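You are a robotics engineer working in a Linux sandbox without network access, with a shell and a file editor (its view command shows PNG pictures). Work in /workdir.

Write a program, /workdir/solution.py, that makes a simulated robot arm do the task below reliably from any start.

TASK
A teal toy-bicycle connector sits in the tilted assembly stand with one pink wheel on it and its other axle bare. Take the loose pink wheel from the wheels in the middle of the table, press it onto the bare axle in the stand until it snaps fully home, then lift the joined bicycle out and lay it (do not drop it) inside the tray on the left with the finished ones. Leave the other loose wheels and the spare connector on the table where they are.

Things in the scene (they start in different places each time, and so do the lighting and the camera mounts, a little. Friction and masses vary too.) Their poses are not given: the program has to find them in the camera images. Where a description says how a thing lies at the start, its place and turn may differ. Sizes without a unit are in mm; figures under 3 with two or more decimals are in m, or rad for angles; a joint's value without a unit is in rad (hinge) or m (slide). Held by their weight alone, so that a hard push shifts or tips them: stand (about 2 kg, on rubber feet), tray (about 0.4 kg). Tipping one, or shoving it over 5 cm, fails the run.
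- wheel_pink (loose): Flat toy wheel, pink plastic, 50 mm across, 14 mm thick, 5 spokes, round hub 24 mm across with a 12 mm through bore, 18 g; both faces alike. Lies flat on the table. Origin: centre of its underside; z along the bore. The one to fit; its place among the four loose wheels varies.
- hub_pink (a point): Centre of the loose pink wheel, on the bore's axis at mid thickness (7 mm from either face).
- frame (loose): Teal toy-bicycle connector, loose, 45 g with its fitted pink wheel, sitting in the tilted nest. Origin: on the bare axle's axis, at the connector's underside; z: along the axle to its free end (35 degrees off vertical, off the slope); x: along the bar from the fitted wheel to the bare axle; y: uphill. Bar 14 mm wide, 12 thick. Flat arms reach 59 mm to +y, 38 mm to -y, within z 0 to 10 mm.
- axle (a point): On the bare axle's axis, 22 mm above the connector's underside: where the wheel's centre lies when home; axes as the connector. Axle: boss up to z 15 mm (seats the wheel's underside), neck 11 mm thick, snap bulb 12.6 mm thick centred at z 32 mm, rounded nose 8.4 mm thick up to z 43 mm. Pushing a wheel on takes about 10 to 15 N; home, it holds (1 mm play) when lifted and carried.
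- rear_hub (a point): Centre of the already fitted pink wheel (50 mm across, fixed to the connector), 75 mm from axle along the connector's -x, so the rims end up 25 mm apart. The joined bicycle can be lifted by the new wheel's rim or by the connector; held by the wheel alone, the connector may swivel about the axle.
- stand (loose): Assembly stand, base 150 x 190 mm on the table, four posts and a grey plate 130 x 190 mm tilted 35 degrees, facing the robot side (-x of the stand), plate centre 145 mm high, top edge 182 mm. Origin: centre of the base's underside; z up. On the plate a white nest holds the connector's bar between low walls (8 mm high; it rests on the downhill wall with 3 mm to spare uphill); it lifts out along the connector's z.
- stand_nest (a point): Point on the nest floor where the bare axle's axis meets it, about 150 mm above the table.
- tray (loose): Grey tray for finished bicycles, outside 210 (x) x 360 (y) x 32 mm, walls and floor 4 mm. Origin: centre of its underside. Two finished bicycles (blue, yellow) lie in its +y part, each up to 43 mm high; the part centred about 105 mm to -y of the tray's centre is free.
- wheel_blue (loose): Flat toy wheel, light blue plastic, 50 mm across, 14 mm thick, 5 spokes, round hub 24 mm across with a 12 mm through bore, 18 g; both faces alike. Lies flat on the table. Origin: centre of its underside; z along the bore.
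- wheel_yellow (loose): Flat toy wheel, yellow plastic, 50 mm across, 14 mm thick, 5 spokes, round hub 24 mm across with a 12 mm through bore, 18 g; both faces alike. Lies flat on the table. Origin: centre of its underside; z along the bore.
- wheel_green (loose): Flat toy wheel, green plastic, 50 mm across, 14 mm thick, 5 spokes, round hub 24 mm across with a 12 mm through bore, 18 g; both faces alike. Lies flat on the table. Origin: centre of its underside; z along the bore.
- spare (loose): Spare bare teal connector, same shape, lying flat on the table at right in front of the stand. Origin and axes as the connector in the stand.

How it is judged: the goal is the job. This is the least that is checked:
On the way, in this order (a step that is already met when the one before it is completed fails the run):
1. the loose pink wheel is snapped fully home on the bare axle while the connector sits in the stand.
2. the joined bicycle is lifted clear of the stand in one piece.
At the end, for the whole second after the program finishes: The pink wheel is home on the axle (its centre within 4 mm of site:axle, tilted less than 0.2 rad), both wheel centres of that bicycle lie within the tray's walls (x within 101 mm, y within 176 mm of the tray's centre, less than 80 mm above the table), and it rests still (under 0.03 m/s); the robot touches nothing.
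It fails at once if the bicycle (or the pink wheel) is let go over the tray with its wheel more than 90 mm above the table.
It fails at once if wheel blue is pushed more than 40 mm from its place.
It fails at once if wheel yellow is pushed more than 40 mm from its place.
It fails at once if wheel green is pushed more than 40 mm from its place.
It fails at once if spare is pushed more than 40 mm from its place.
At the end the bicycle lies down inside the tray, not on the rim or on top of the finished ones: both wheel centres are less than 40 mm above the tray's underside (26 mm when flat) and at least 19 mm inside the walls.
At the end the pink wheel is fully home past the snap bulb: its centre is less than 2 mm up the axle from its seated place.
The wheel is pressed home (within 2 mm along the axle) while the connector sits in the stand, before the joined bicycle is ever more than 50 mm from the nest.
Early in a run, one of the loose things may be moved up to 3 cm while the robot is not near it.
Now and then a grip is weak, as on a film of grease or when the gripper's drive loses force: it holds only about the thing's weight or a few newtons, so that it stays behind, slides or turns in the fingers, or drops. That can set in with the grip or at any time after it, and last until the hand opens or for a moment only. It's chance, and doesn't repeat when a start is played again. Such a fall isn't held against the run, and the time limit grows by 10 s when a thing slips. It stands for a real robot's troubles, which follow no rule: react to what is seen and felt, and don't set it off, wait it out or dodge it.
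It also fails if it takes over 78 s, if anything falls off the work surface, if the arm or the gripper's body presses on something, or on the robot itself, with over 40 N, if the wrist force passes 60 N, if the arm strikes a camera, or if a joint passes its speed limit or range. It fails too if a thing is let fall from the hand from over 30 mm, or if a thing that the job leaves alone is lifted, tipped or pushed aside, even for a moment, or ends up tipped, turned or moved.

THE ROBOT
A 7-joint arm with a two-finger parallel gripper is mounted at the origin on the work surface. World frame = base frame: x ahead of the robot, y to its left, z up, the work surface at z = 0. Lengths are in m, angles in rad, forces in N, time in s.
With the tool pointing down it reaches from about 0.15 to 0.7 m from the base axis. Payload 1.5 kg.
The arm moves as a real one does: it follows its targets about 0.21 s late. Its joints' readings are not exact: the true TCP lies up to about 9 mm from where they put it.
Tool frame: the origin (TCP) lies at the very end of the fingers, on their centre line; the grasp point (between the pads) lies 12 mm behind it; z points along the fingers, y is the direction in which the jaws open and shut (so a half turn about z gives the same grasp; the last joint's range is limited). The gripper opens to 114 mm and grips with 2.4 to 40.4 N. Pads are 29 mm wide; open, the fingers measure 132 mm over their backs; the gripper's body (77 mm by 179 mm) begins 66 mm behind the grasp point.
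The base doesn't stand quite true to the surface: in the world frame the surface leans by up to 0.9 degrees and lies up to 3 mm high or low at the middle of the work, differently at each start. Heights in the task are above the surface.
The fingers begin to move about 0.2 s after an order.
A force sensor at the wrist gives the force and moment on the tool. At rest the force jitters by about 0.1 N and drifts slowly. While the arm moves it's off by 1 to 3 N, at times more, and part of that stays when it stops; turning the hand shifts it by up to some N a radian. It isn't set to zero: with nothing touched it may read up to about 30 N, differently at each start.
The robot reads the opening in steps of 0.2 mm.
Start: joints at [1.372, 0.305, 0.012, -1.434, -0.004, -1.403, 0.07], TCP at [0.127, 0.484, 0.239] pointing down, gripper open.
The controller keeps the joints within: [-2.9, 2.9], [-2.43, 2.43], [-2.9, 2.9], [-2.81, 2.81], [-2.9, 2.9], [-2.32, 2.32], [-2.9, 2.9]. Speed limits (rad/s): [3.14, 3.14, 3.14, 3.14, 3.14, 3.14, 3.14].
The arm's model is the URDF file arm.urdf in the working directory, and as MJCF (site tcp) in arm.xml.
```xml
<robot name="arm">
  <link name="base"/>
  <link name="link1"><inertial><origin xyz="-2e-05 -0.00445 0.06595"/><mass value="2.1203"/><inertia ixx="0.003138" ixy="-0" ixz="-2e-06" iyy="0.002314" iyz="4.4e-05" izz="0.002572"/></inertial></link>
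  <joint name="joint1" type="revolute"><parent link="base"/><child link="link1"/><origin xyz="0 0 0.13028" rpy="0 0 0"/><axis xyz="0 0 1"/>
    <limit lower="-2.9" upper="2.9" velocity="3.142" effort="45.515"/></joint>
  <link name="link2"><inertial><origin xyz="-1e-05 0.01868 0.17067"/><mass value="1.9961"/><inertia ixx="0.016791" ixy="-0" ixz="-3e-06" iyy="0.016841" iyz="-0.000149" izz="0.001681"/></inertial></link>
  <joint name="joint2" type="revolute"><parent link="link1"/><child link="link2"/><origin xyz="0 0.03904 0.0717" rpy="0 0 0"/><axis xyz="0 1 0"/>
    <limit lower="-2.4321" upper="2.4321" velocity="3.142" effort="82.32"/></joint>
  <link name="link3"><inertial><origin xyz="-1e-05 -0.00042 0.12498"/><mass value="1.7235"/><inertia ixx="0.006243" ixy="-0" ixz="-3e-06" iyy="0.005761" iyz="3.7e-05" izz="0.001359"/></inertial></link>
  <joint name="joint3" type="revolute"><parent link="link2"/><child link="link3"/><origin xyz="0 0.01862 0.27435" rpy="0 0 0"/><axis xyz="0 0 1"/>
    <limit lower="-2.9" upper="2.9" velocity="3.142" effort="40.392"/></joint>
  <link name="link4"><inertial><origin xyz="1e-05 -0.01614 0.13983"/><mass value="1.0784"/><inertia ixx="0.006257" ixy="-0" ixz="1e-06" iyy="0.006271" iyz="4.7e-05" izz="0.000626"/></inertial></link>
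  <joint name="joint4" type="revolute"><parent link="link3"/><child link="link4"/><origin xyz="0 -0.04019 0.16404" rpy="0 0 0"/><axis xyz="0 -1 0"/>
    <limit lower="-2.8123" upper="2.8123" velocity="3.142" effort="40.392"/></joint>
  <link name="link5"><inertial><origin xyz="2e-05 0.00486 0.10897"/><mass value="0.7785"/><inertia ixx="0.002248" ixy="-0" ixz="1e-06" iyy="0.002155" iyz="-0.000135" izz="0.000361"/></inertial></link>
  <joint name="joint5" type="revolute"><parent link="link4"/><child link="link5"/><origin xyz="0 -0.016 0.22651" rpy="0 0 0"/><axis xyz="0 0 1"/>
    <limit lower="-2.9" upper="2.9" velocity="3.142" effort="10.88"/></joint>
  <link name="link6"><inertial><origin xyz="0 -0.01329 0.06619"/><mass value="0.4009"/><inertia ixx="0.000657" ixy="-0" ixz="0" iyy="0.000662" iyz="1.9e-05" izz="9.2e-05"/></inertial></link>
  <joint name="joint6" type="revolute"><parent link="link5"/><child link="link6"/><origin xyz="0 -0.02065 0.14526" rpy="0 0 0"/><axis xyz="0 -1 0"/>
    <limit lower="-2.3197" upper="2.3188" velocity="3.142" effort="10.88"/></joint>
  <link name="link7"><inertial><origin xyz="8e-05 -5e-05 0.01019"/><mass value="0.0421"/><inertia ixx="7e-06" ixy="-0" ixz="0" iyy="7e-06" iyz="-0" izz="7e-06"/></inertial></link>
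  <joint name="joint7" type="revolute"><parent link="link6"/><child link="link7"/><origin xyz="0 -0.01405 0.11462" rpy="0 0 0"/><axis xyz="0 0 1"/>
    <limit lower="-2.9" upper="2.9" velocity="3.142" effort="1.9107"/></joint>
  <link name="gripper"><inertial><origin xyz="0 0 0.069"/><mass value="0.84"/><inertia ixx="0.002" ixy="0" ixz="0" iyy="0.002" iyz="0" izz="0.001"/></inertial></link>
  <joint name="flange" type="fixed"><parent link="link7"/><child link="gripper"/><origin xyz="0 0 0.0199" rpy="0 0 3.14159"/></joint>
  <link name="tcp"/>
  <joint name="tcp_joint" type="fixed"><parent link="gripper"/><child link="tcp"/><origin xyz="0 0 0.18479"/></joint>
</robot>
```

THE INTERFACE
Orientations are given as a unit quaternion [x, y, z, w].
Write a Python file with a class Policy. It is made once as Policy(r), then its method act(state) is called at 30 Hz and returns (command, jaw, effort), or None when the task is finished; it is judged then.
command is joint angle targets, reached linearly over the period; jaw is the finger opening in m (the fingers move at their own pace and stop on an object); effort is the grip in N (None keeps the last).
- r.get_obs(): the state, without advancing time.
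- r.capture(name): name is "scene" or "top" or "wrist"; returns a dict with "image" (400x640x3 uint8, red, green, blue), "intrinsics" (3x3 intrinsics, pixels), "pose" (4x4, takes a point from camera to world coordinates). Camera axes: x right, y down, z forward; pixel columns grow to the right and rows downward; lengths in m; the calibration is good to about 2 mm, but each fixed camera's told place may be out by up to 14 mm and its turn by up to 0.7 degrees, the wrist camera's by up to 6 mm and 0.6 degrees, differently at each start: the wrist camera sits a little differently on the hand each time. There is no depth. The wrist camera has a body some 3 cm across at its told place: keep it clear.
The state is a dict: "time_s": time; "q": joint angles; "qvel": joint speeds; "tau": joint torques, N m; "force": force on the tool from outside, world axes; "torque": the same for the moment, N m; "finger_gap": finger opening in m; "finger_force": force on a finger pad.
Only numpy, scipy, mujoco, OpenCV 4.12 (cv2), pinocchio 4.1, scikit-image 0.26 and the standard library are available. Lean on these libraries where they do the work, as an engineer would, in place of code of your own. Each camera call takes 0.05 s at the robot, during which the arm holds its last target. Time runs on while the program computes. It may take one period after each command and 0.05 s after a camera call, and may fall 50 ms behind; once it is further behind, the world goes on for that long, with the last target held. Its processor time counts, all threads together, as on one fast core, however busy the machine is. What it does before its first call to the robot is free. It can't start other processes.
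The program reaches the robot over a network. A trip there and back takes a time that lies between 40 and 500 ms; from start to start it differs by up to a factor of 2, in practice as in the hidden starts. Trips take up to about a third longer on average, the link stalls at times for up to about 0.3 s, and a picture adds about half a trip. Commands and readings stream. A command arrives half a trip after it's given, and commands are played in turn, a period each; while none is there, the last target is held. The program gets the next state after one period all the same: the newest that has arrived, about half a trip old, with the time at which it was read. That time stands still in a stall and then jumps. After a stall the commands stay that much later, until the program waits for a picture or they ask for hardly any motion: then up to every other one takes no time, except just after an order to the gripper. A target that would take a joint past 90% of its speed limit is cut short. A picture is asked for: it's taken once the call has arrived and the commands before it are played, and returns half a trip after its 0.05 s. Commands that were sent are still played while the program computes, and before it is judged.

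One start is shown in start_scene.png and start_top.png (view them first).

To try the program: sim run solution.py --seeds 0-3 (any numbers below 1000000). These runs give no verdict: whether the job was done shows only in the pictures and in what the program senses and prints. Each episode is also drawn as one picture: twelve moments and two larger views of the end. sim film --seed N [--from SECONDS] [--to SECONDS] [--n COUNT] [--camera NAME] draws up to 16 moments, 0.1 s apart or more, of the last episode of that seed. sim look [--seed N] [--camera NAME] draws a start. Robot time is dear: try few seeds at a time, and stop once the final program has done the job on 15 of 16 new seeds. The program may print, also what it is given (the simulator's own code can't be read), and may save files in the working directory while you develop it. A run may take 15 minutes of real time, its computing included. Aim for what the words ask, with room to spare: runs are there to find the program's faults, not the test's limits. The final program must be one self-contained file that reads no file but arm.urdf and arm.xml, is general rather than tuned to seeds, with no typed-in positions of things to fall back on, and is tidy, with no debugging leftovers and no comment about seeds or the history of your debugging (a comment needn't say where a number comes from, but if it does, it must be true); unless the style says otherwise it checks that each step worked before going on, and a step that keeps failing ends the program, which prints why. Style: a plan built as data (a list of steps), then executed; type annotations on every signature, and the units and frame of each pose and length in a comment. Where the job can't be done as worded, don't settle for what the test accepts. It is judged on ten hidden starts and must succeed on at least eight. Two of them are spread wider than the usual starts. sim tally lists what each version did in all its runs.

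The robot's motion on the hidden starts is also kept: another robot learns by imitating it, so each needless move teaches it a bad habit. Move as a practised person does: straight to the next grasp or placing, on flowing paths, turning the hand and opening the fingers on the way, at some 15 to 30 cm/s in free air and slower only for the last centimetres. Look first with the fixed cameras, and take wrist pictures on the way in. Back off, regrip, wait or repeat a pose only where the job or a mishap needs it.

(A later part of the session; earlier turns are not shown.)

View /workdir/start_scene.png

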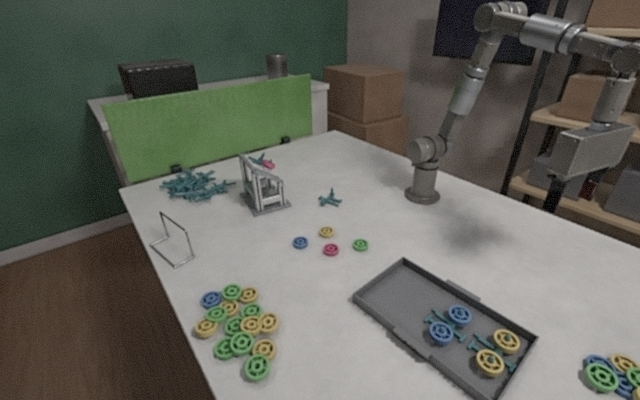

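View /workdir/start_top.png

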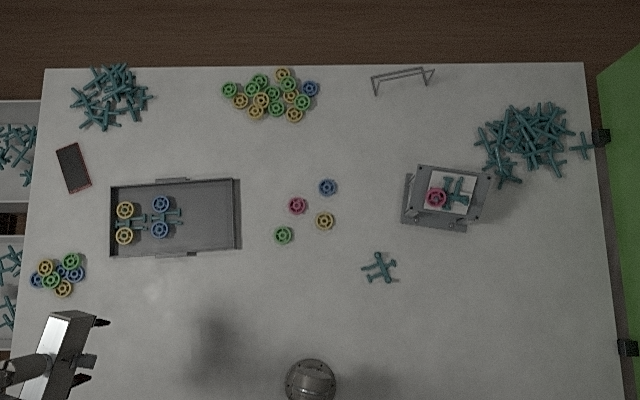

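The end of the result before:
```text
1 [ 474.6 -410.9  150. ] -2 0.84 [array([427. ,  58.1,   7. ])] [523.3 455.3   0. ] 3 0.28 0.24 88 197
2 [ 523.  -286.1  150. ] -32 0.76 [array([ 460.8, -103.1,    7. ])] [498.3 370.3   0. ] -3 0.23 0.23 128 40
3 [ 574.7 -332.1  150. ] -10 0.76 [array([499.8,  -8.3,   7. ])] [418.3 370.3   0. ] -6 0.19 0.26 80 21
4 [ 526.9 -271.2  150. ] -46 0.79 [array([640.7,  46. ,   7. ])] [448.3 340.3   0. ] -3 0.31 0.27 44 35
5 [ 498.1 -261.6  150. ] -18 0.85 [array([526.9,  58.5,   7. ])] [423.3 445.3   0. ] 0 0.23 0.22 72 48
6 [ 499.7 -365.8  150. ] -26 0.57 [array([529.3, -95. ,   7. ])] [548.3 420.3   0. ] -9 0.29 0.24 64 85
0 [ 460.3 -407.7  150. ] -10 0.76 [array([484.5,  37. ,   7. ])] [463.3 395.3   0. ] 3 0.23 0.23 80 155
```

```bash
cd /workdir; sim run dev/logged.py --seeds 2-4
```

```text
seed 2: ran (19.07 s, 0.26 s of it while the program computed)
  peaks (forces smoothed over 0.04 s; joint_speed as a share of its limit): {'wrist_N': 20.9, 'joint_speed': 0.54}
  printed:
      0.7 s  survey: done
      5.7 s  pick wheel: done
      8.7 s  line up: done
     11.6 s  press: done
    tray [492.9072693  346.22004863  -6.23408931] [477.9072693  337.22004863  -6.23408931] [0.  1.5] 0.07178647816181183 [] -0.0062340893059680815
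    swivel 102.0017499754005 0.7885657862613076 [ 1.07885936 -0.1802562  -3.10911051] 0.32050636750756106
     14.6 s  carry: done
    landed 3.552828496421301 10.041197010746663 13.50174997540281
     16.4 s  lay: done
    bike 0.9796511627906976 [0.9319258486783063, 0.9342590813283567]
    final [[  38.34177746 -113.51509519   31.31136139]
     [ -36.59538174 -116.5810374    31.46025516]] 0.5129363279758098
     17.7 s  confirm: done
    saved data/run_061434_.pkl944
seed 3: ran (18.92 s, 0.23 s of it while the program computed)
  peaks (forces smoothed over 0.04 s; joint_speed as a share of its limit): {'wrist_N': 40.11, 'joint_speed': 0.57}
  printed:
      0.7 s  survey: done
      5.7 s  pick wheel: done
      9.4 s  line up: done
     12.8 s  press: done
    tray [384.99862864 361.94987527  -6.04159425] [375.99862864 298.94987527  -6.04159425] [0.  1.5] 0.05703704431653023 [] -0.006041594254756682
    swivel 96.00144428020586 0.7595249728152627 [-0.71274944  0.09978819 -2.85400682] 0.6054780443258401
     16.1 s  carry: done
     17.4 s  lay: the bicycle slipped or met something on the way down
    Stopped: 'lay' keeps failing, last because the bicycle slipped or met something on the way down.
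    saved data/run_061433_.pkl642
seed 4: ran (19.31 s, 0.27 s of it while the program computed)
  peaks (forces smoothed over 0.04 s; joint_speed as a share of its limit): {'wrist_N': 21.98, 'joint_speed': 0.35}
  printed:
      0.7 s  survey: done
      5.6 s  pick wheel: done
      9.1 s  line up: done
     12.1 s  press: done
    tray [402.45204258 328.35599203  -3.62435049] [405.12202288 331.65314311  -3.62435049] [6.  4.5] 0.05979769676923752 [] -0.0036243504877401687
    swivel 114.00443203582844 0.7918538294340435 [-0.0129286  -0.17646999 -3.33565259] 1.6403928253182805
     14.9 s  carry: done
    landed 1.8747648282820724 5.81655376206368 22.50443203582908
     16.8 s  lay: done
    bike 0.8538681948424068 [0.9709260684472544, 0.8470539605176007]
    final [[  37.5287762  -112.38808236   29.48886427]
     [ -37.07183778 -119.95199321   31.08123554]] 1.2294585763023727
     17.9 s  confirm: done
    saved data/run_061436_.pkl421
seed 2 drawn, picture: /workdir/pics/film_7_2.png
seed 3 drawn, picture: /workdir/pics/film_7_3.png
seed 4 drawn, picture: /workdir/pics/film_7_4.png
3 run
```

```bash
cd /workdir; python - <<'E'
import sys;sys.path.insert(0,'dev')
from show import *
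Ps=[]
for f in ['061434_.pkl944','061433_.pkl642','061436_.pkl421']:
    L,P,X=load('data/run_'+f);Ps+=(P+[P[0]])[2:7]+[P[0]]
sheet(Ps)
E
for f in 061434_.pkl944 061433_.pkl642; do python -c "
import sys;sys.path.insert(0,'dev')
import show;show.sheet=lambda *a:0
exec(open('dev/show.py').read().replace('sheet(P)\n','0\n').replace(\"__name__=='__main__'\",'1'))" data/run_$f 8.6 13.4 3; echo; done
```

View /tmp/a.png

```text
8.68 cmd [ 0.3 -0.4 59.3] meas [ 1.8  2.1 64.6] F [0. 0. 0.] gap 49.8 ff 32.0 0.0 32.0
8.80 cmd [ 0.1 -0.7 56.9] meas [ 0.2  1.1 62.1] F [0.7 0.  0.1] gap 49.8 ff 32.0 0.0 32.0
8.91 cmd [ 0.1 -0.8 54.5] meas [-2.   0.5 61.2] F [-0.1 -0.3  0.2] gap 49.8 ff 32.0 0.0 32.0
8.99 cmd [ 0.1 -0.8 52.1] meas [-1.4  0.3 60.7] F [ 0.7 -0.3  0.6] gap 49.8 ff 32.0 0.0 32.0
9.11 cmd [ 0.2 -0.8 49.7] meas [-1.  -0.2 58.9] F [ 0.5 -0.3  0.3] gap 49.8 ff 32.0 0.0 32.0
9.21 cmd [ 0.2 -0.8 47.3] meas [-0.4 -0.5 56.9] F [ 0.5 -0.2 -0.3] gap 49.8 ff 32.0 0.0 32.0
9.31 cmd [ 0.3 -0.8 44.9] meas [-0.1 -0.7 54.7] F [0.3 0.  0.1] gap 49.8 ff 32.0 0.0 32.0
9.41 cmd [ 0.3 -0.8 42.5] meas [ 0.2 -0.7 52.3] F [ 0.3 -0.3  0.5] gap 49.8 ff 32.0 0.0 32.0
9.51 cmd [ 0.3 -0.8 40.1] meas [ 0.2 -0.8 49.9] F [ 0.9 -0.1  0.1] gap 49.8 ff 32.0 0.0 32.0
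9.61 cmd [ 0.4 -0.7 37.7] meas [ 0.2 -0.8 47.5] F [ 0.5 -0.1  0.2] gap 49.8 ff 32.0 0.0 32.0
9.62 cmd [ 0.4 -0.7 35.3] meas [ 0.2 -0.8 47.3] F [ 0.6 -0.3  0. ] gap 49.8 ff 32.0 0.0 32.0
9.81 cmd [ 0.5 -0.7 32.9] meas [ 0.3 -0.8 42.8] F [ 0.5 -0.4 -0.2] gap 49.8 ff 32.0 0.0 32.0
9.91 cmd [ 0.5 -0.7 30.5] meas [ 0.5 -0.9 40.8] F [ 1.1 -0.1  0.3] gap 49.8 ff 32.0 0.0 32.0
10.01 cmd [ 0.5 -0.7 28.1] meas [ 0.6 -0.9 38.9] F [ 0.6 -0.4  1.6] gap 49.8 ff 32.0 0.0 32.0
10.09 cmd [ 0.6 -0.7 25.7] meas [ 0.7 -0.9 37.5] F [ 0.4 -0.6  5. ] gap 49.8 ff 32.0 0.0 32.0
10.20 cmd [ 0.6 -0.7 23.3] meas [ 0.7 -0.8 35. ] F [ 0.8 -1.2  4.7] gap 49.8 ff 32.0 0.0 32.0
10.31 cmd [ 0.7 -0.7 20.9] meas [ 0.6 -0.8 32.3] F [ 0.5 -1.   3.6] gap 49.8 ff 32.0 0.0 32.0
10.40 cmd [ 0.7 -0.7 19. ] meas [ 0.6 -0.8 29.9] F [ 0.8 -1.3  3.1] gap 49.8 ff 32.0 0.0 32.0
10.50 cmd [ 0.7 -0.7 18.7] meas [ 0.6 -0.7 27.4] F [ 0.7 -0.9  3.7] gap 49.8 ff 32.0 0.0 32.0
10.57 cmd [ 0.7 -0.7 18.3] meas [ 0.6 -0.7 25.6] F [ 0.4 -0.7  3.1] gap 49.8 ff 32.0 0.0 32.0
10.68 cmd [ 0.7 -0.7 17.9] meas [ 0.4 -1.  22.7] F [ 0.1  0.1 -0.2] gap 49.8 ff 32.0 0.0 32.0
10.80 cmd [ 0.7 -0.7 17.5] meas [ 0.6 -1.2 20.6] F [ 0.  -0.5  7.3] gap 49.8 ff 32.0 0.0 32.0
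10.90 cmd [ 0.7 -0.7 17.1] meas [ 0.7 -1.1 20.4] F [-0.4 -1.5 11.7] gap 49.8 ff 32.0 0.0 32.0
10.98 cmd [ 0.7 -0.7 16.7] meas [ 0.8 -1.  20.4] F [-0.5 -2.4 13.8] gap 49.8 ff 32.0 0.0 32.0
11.10 cmd [ 0.7 -0.8 17.4] meas [ 0.8 -1.  20.3] F [-0.8 -3.2 16.8] gap 49.8 ff 32.0 0.0 32.0
11.21 cmd [ 0.8 -1.  20.1] meas [ 0.8 -1.  20.2] F [-0.7 -3.4 19.3] gap 49.8 ff 32.0 0.0 32.0
11.64 cmd [ 0.8 -1.  21.8] meas [ 0.9  0.1 19.9] F [-0.7 -2.8 15.2] gap 49.8 ff 32.0 0.0 32.0
11.74 cmd [ 0.7 -1.  28.2] meas [ 0.9  0.1 19.9] F [-0.1 -2.1 13.9] gap 49.8 ff 32.0 0.0 32.0
11.85 cmd [ 0.6 -1.  39. ] meas [ 0.9  0.1 19.9] F [-0.3 -1.6 13.3] gap 49.8 ff 32.0 0.0 32.0
11.94 cmd [ 0.5 -1.  56.5] meas [ 0.9  0.  20. ] F [ 0.1 -1.1 10.4] gap 49.8 ff 32.0 0.0 32.0
12.06 cmd [ 0.3 -1.  77. ] meas [ 0.5 -0.8 20.9] F [ 0.8  0.7 -1.3] gap 49.8 ff 32.0 0.0 32.0
12.16 cmd [-4.4 -3.4 90.1] meas [ 0.6 -1.7 26.9] F [-0.1  0.7 -1.4] gap 49.8 ff 32.0 0.0 32.0
12.26 cmd [-19.4 -11.2  97.4] meas [ 1.1 -3.5 38.4] F [ 0.9 -0.3 -1.6] gap 49.8 ff 32.0 0.0 32.0
12.36 cmd [-41.8 -22.8 103.6] meas [ 0.1 -2.3 55.2] F [ 0.1 -0.6 -0.1] gap 49.8 ff 32.0 0.0 32.0
12.44 cmd [-66.2 -35.4 108.4] meas [-0.7 -1.9 69.3] F [ 0.4  0.3 -0.3] gap 49.8 ff 32.0 0.0 32.0
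12.55 cmd [-90.7 -48.1 112.2] meas [-2.1 -4.4 83.8] F [ 1.8  0.5 -1. ] gap 49.8 ff 32.0 0.0 32.0
12.67 cmd [-115.4  -60.9  115.4] meas [-15.8 -12.5  94.7] F [1.3 0.4 0. ] gap 49.8 ff 32.0 0.0 32.0
12.75 cmd [-140.   -73.6  118.2] meas [-34.  -21.2 100.1] F [ 0.2  0.8 -0.1] gap 49.8 ff 32.0 0.0 32.0
12.86 cmd [-164.7  -86.4  120.6] meas [-61.3 -33.9 105.7] F [-0.9 -1.   0.4] gap 49.8 ff 32.0 0.0 32.0
12.95 cmd [-189.5  -99.1  122.8] meas [-83.8 -44.9 109.5] F [ 1.3  0.7 -0.3] gap 49.8 ff 32.0 0.0 32.0
13.06 cmd [-214.2 -111.9  124.8] meas [-108.9  -61.9  112.7] F [ 0.5 -0.7 -1. ] gap 49.8 ff 32.0 0.0 32.0
13.17 cmd [-239.  -124.7  126.6] meas [-134.9  -74.   117.2] F [-0.   0.5 -0.4] gap 49.8 ff 32.0 0.0 32.0
13.24 cmd [-263.8 -137.5  128.2] meas [-153.3  -83.2  119.4] F [-0.1 -0.5 -0.9] gap 49.8 ff 32.0 0.0 32.0
13.37 cmd [-288.6 -150.3  129.7] meas [-184.   -98.5  122.3] F [ 0.1 -0.3 -1.3] gap 49.8 ff 32.0 0.0 32.0

8.62 cmd [ -3.3   0.3 102.7] meas [ -9.1   1.1 123.9] F [0. 0. 0.] gap 49.8 ff 32.0 0.0 32.0
8.73 cmd [-2.2 -0.5 87.8] meas [ -7.5   1.1 123.9] F [-0.  -0.3  0.2] gap 49.8 ff 32.0 0.0 32.0
8.80 cmd [-1.3 -1.  73.1] meas [ -6.7   1.3 122.4] F [-0.3 -0.1  0.6] gap 49.8 ff 32.0 0.0 32.0
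8.94 cmd [-0.9 -1.2 62.9] meas [ -4.5   1.9 113.2] F [0.1 0.5 0.2] gap 49.8 ff 32.0 0.0 32.0
9.04 cmd [-0.8 -1.2 60.4] meas [ -3.1   1.8 101.6] F [-1.   0.1  0.2] gap 49.8 ff 32.0 0.0 32.0
9.43 cmd [-0.8 -1.1 59.8] meas [-0.6 -0.2 63.1] F [-0.1 -0.2  0.2] gap 49.8 ff 32.0 0.0 32.0
9.53 cmd [-0.7 -1.  57.5] meas [-0.6 -0.5 61.6] F [-0.   0.1  0.5] gap 49.8 ff 32.0 0.0 32.0
9.63 cmd [-0.7 -0.9 55.1] meas [-0.6 -0.6 61. ] F [-0.  -0.1  0.3] gap 49.8 ff 32.0 0.0 32.0
9.73 cmd [-0.6 -0.9 52.7] meas [-0.6 -0.7 60.5] F [0.2 0.2 0.3] gap 49.8 ff 32.0 0.0 32.0
9.83 cmd [-0.6 -0.8 50.3] meas [-0.6 -0.7 59.2] F [0.2 0.  0.3] gap 49.8 ff 32.0 0.0 32.0
9.93 cmd [-0.5 -0.8 47.9] meas [-0.7 -0.8 57.2] F [0.5 0.  0.7] gap 49.8 ff 32.0 0.0 32.0
10.03 cmd [-0.4 -0.8 45.5] meas [-0.7 -0.8 55.1] F [-0.2 -0.1  0.1] gap 49.8 ff 32.0 0.0 32.0
10.12 cmd [-0.4 -0.8 43.1] meas [-0.6 -0.9 52.7] F [-0.2 -0.1  0.1] gap 49.8 ff 32.0 0.0 32.0
10.22 cmd [-0.3 -0.7 40.7] meas [-0.6 -0.8 50.5] F [ 0.2 -0.   0.1] gap 49.8 ff 32.0 0.0 32.0
10.34 cmd [-0.3 -0.7 38.3] meas [-0.5 -0.9 47.5] F [ 0.2 -0.4  0. ] gap 49.8 ff 32.0 0.0 32.0
10.43 cmd [-0.2 -0.7 35.9] meas [-0.4 -1.1 45.5] F [ 0.4 -0.5  0.2] gap 49.8 ff 32.0 0.0 32.0
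10.53 cmd [-0.2 -0.7 33.5] meas [-0.3 -1.4 42.8] F [-0.1  0.2  0.4] gap 49.8 ff 32.0 0.0 32.0
10.64 cmd [-0.1 -0.6 31.1] meas [ 0.  -1.6 40.2] F [ 0.3 -0.4  0.5] gap 49.8 ff 32.0 0.0 32.0
10.72 cmd [-0.  -0.6 28.7] meas [ 0.7 -1.2 38.5] F [0.4 1.4 0.5] gap 49.8 ff 32.0 0.0 32.0
10.84 cmd [ 0.  -0.6 26.3] meas [ 0.9 -0.9 36.5] F [-0.6  1.3  4.8] gap 49.8 ff 32.0 0.0 32.0
10.94 cmd [ 0.1 -0.6 23.9] meas [ 0.9 -0.9 34.1] F [-0.1  1.6  5.1] gap 49.8 ff 32.0 0.0 32.0
11.04 cmd [ 0.1 -0.5 21.5] meas [ 0.9 -0.9 31.4] F [-0.1  1.4  3.9] gap 49.8 ff 32.0 0.0 32.0
11.08 cmd [ 0.2 -0.5 19.2] meas [ 0.8 -0.8 30.2] F [-0.3  1.4  2.9] gap 49.8 ff 32.0 0.0 32.0
11.23 cmd [ 0.2 -0.5 18.2] meas [ 0.8 -0.8 26.5] F [0.1 1.4 4.1] gap 49.8 ff 32.0 0.0 32.0
11.34 cmd [ 0.2 -0.5 17.9] meas [ 0.8 -0.8 23.9] F [0.4 1.6 2.1] gap 49.8 ff 32.0 0.0 32.0
11.43 cmd [ 0.2 -0.5 17.5] meas [ 0.6 -1.  21.6] F [0.7 1.8 0.6] gap 49.8 ff 32.0 0.0 32.0
11.53 cmd [ 0.2 -0.5 17.1] meas [ 0.3 -0.9 19.8] F [0.5 1.6 3.2] gap 49.8 ff 32.0 0.0 32.0
11.63 cmd [ 0.3 -0.5 16.7] meas [ 0.5 -0.9 19.7] F [-1.2  0.8  7.3] gap 49.8 ff 32.0 0.0 32.0
11.72 cmd [ 0.3 -0.5 16.3] meas [ 0.7 -0.8 19.6] F [-1.9  0.6  9.2] gap 49.8 ff 32.0 0.0 32.0
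11.82 cmd [ 0.3 -0.5 15.9] meas [ 0.8 -0.7 19.5] F [-2.3  0.1 10.5] gap 49.8 ff 32.0 0.0 32.0
11.93 cmd [ 0.3 -0.5 15.5] meas [ 0.8 -0.7 19.5] F [-2.7 -0.2 12.1] gap 49.8 ff 32.0 0.0 32.0
12.04 cmd [ 0.3 -0.5 15.1] meas [ 0.9 -0.7 19.5] F [-3.2 -0.5 13.6] gap 49.8 ff 32.0 0.0 32.0
12.12 cmd [ 0.3 -0.5 14.7] meas [ 0.9 -0.7 19.4] F [-3.5 -0.7 14.8] gap 49.8 ff 32.0 0.0 32.0
12.23 cmd [ 0.3 -0.5 14.7] meas [ 1.  -0.7 19.4] F [-3.8 -0.7 16.3] gap 49.8 ff 32.0 0.0 32.0
12.30 cmd [ 0.7 -0.6 17.8] meas [ 1.  -0.7 19.4] F [-4.3 -0.9 16.8] gap 49.8 ff 32.0 0.0 32.0
12.44 cmd [ 1.  -0.7 19.4] meas [ 1.1 -0.6 19.3] F [-4.7 -1.  18.4] gap 49.8 ff 32.0 0.0 32.0
12.84 cmd [ 0.9 -0.7 22.5] meas [ 1.  -0.7 19.4] F [-3.6 -0.1 14.9] gap 49.8 ff 32.0 0.0 32.0
12.92 cmd [ 0.9 -0.9 30.6] meas [ 1.  -0.7 19.4] F [-3.3  0.4 14.1] gap 49.8 ff 32.0 0.0 32.0
12.99 cmd [ 0.8 -1.1 42.4] meas [ 1.  -0.7 19.5] F [-3.1  0.1 13.8] gap 49.8 ff 32.0 0.0 32.0
13.14 cmd [ 0.7 -1.4 61.4] meas [ 0.6 -0.7 19.7] F [ 0.3 -0.1  5.8] gap 49.8 ff 32.0 0.0 32.0
13.24 cmd [ 0.6 -1.8 80.3] meas [-0.9 -1.  21.4] F [ 0.7  0.  -0.6] gap 49.8 ff 32.0 0.0 32.0
13.32 cmd [-8.1 -5.  90.5] meas [-2.8 -0.6 26.8] F [ 1.1  0.3 -0.9] gap 49.8 ff 32.0 0.0 32.0
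```

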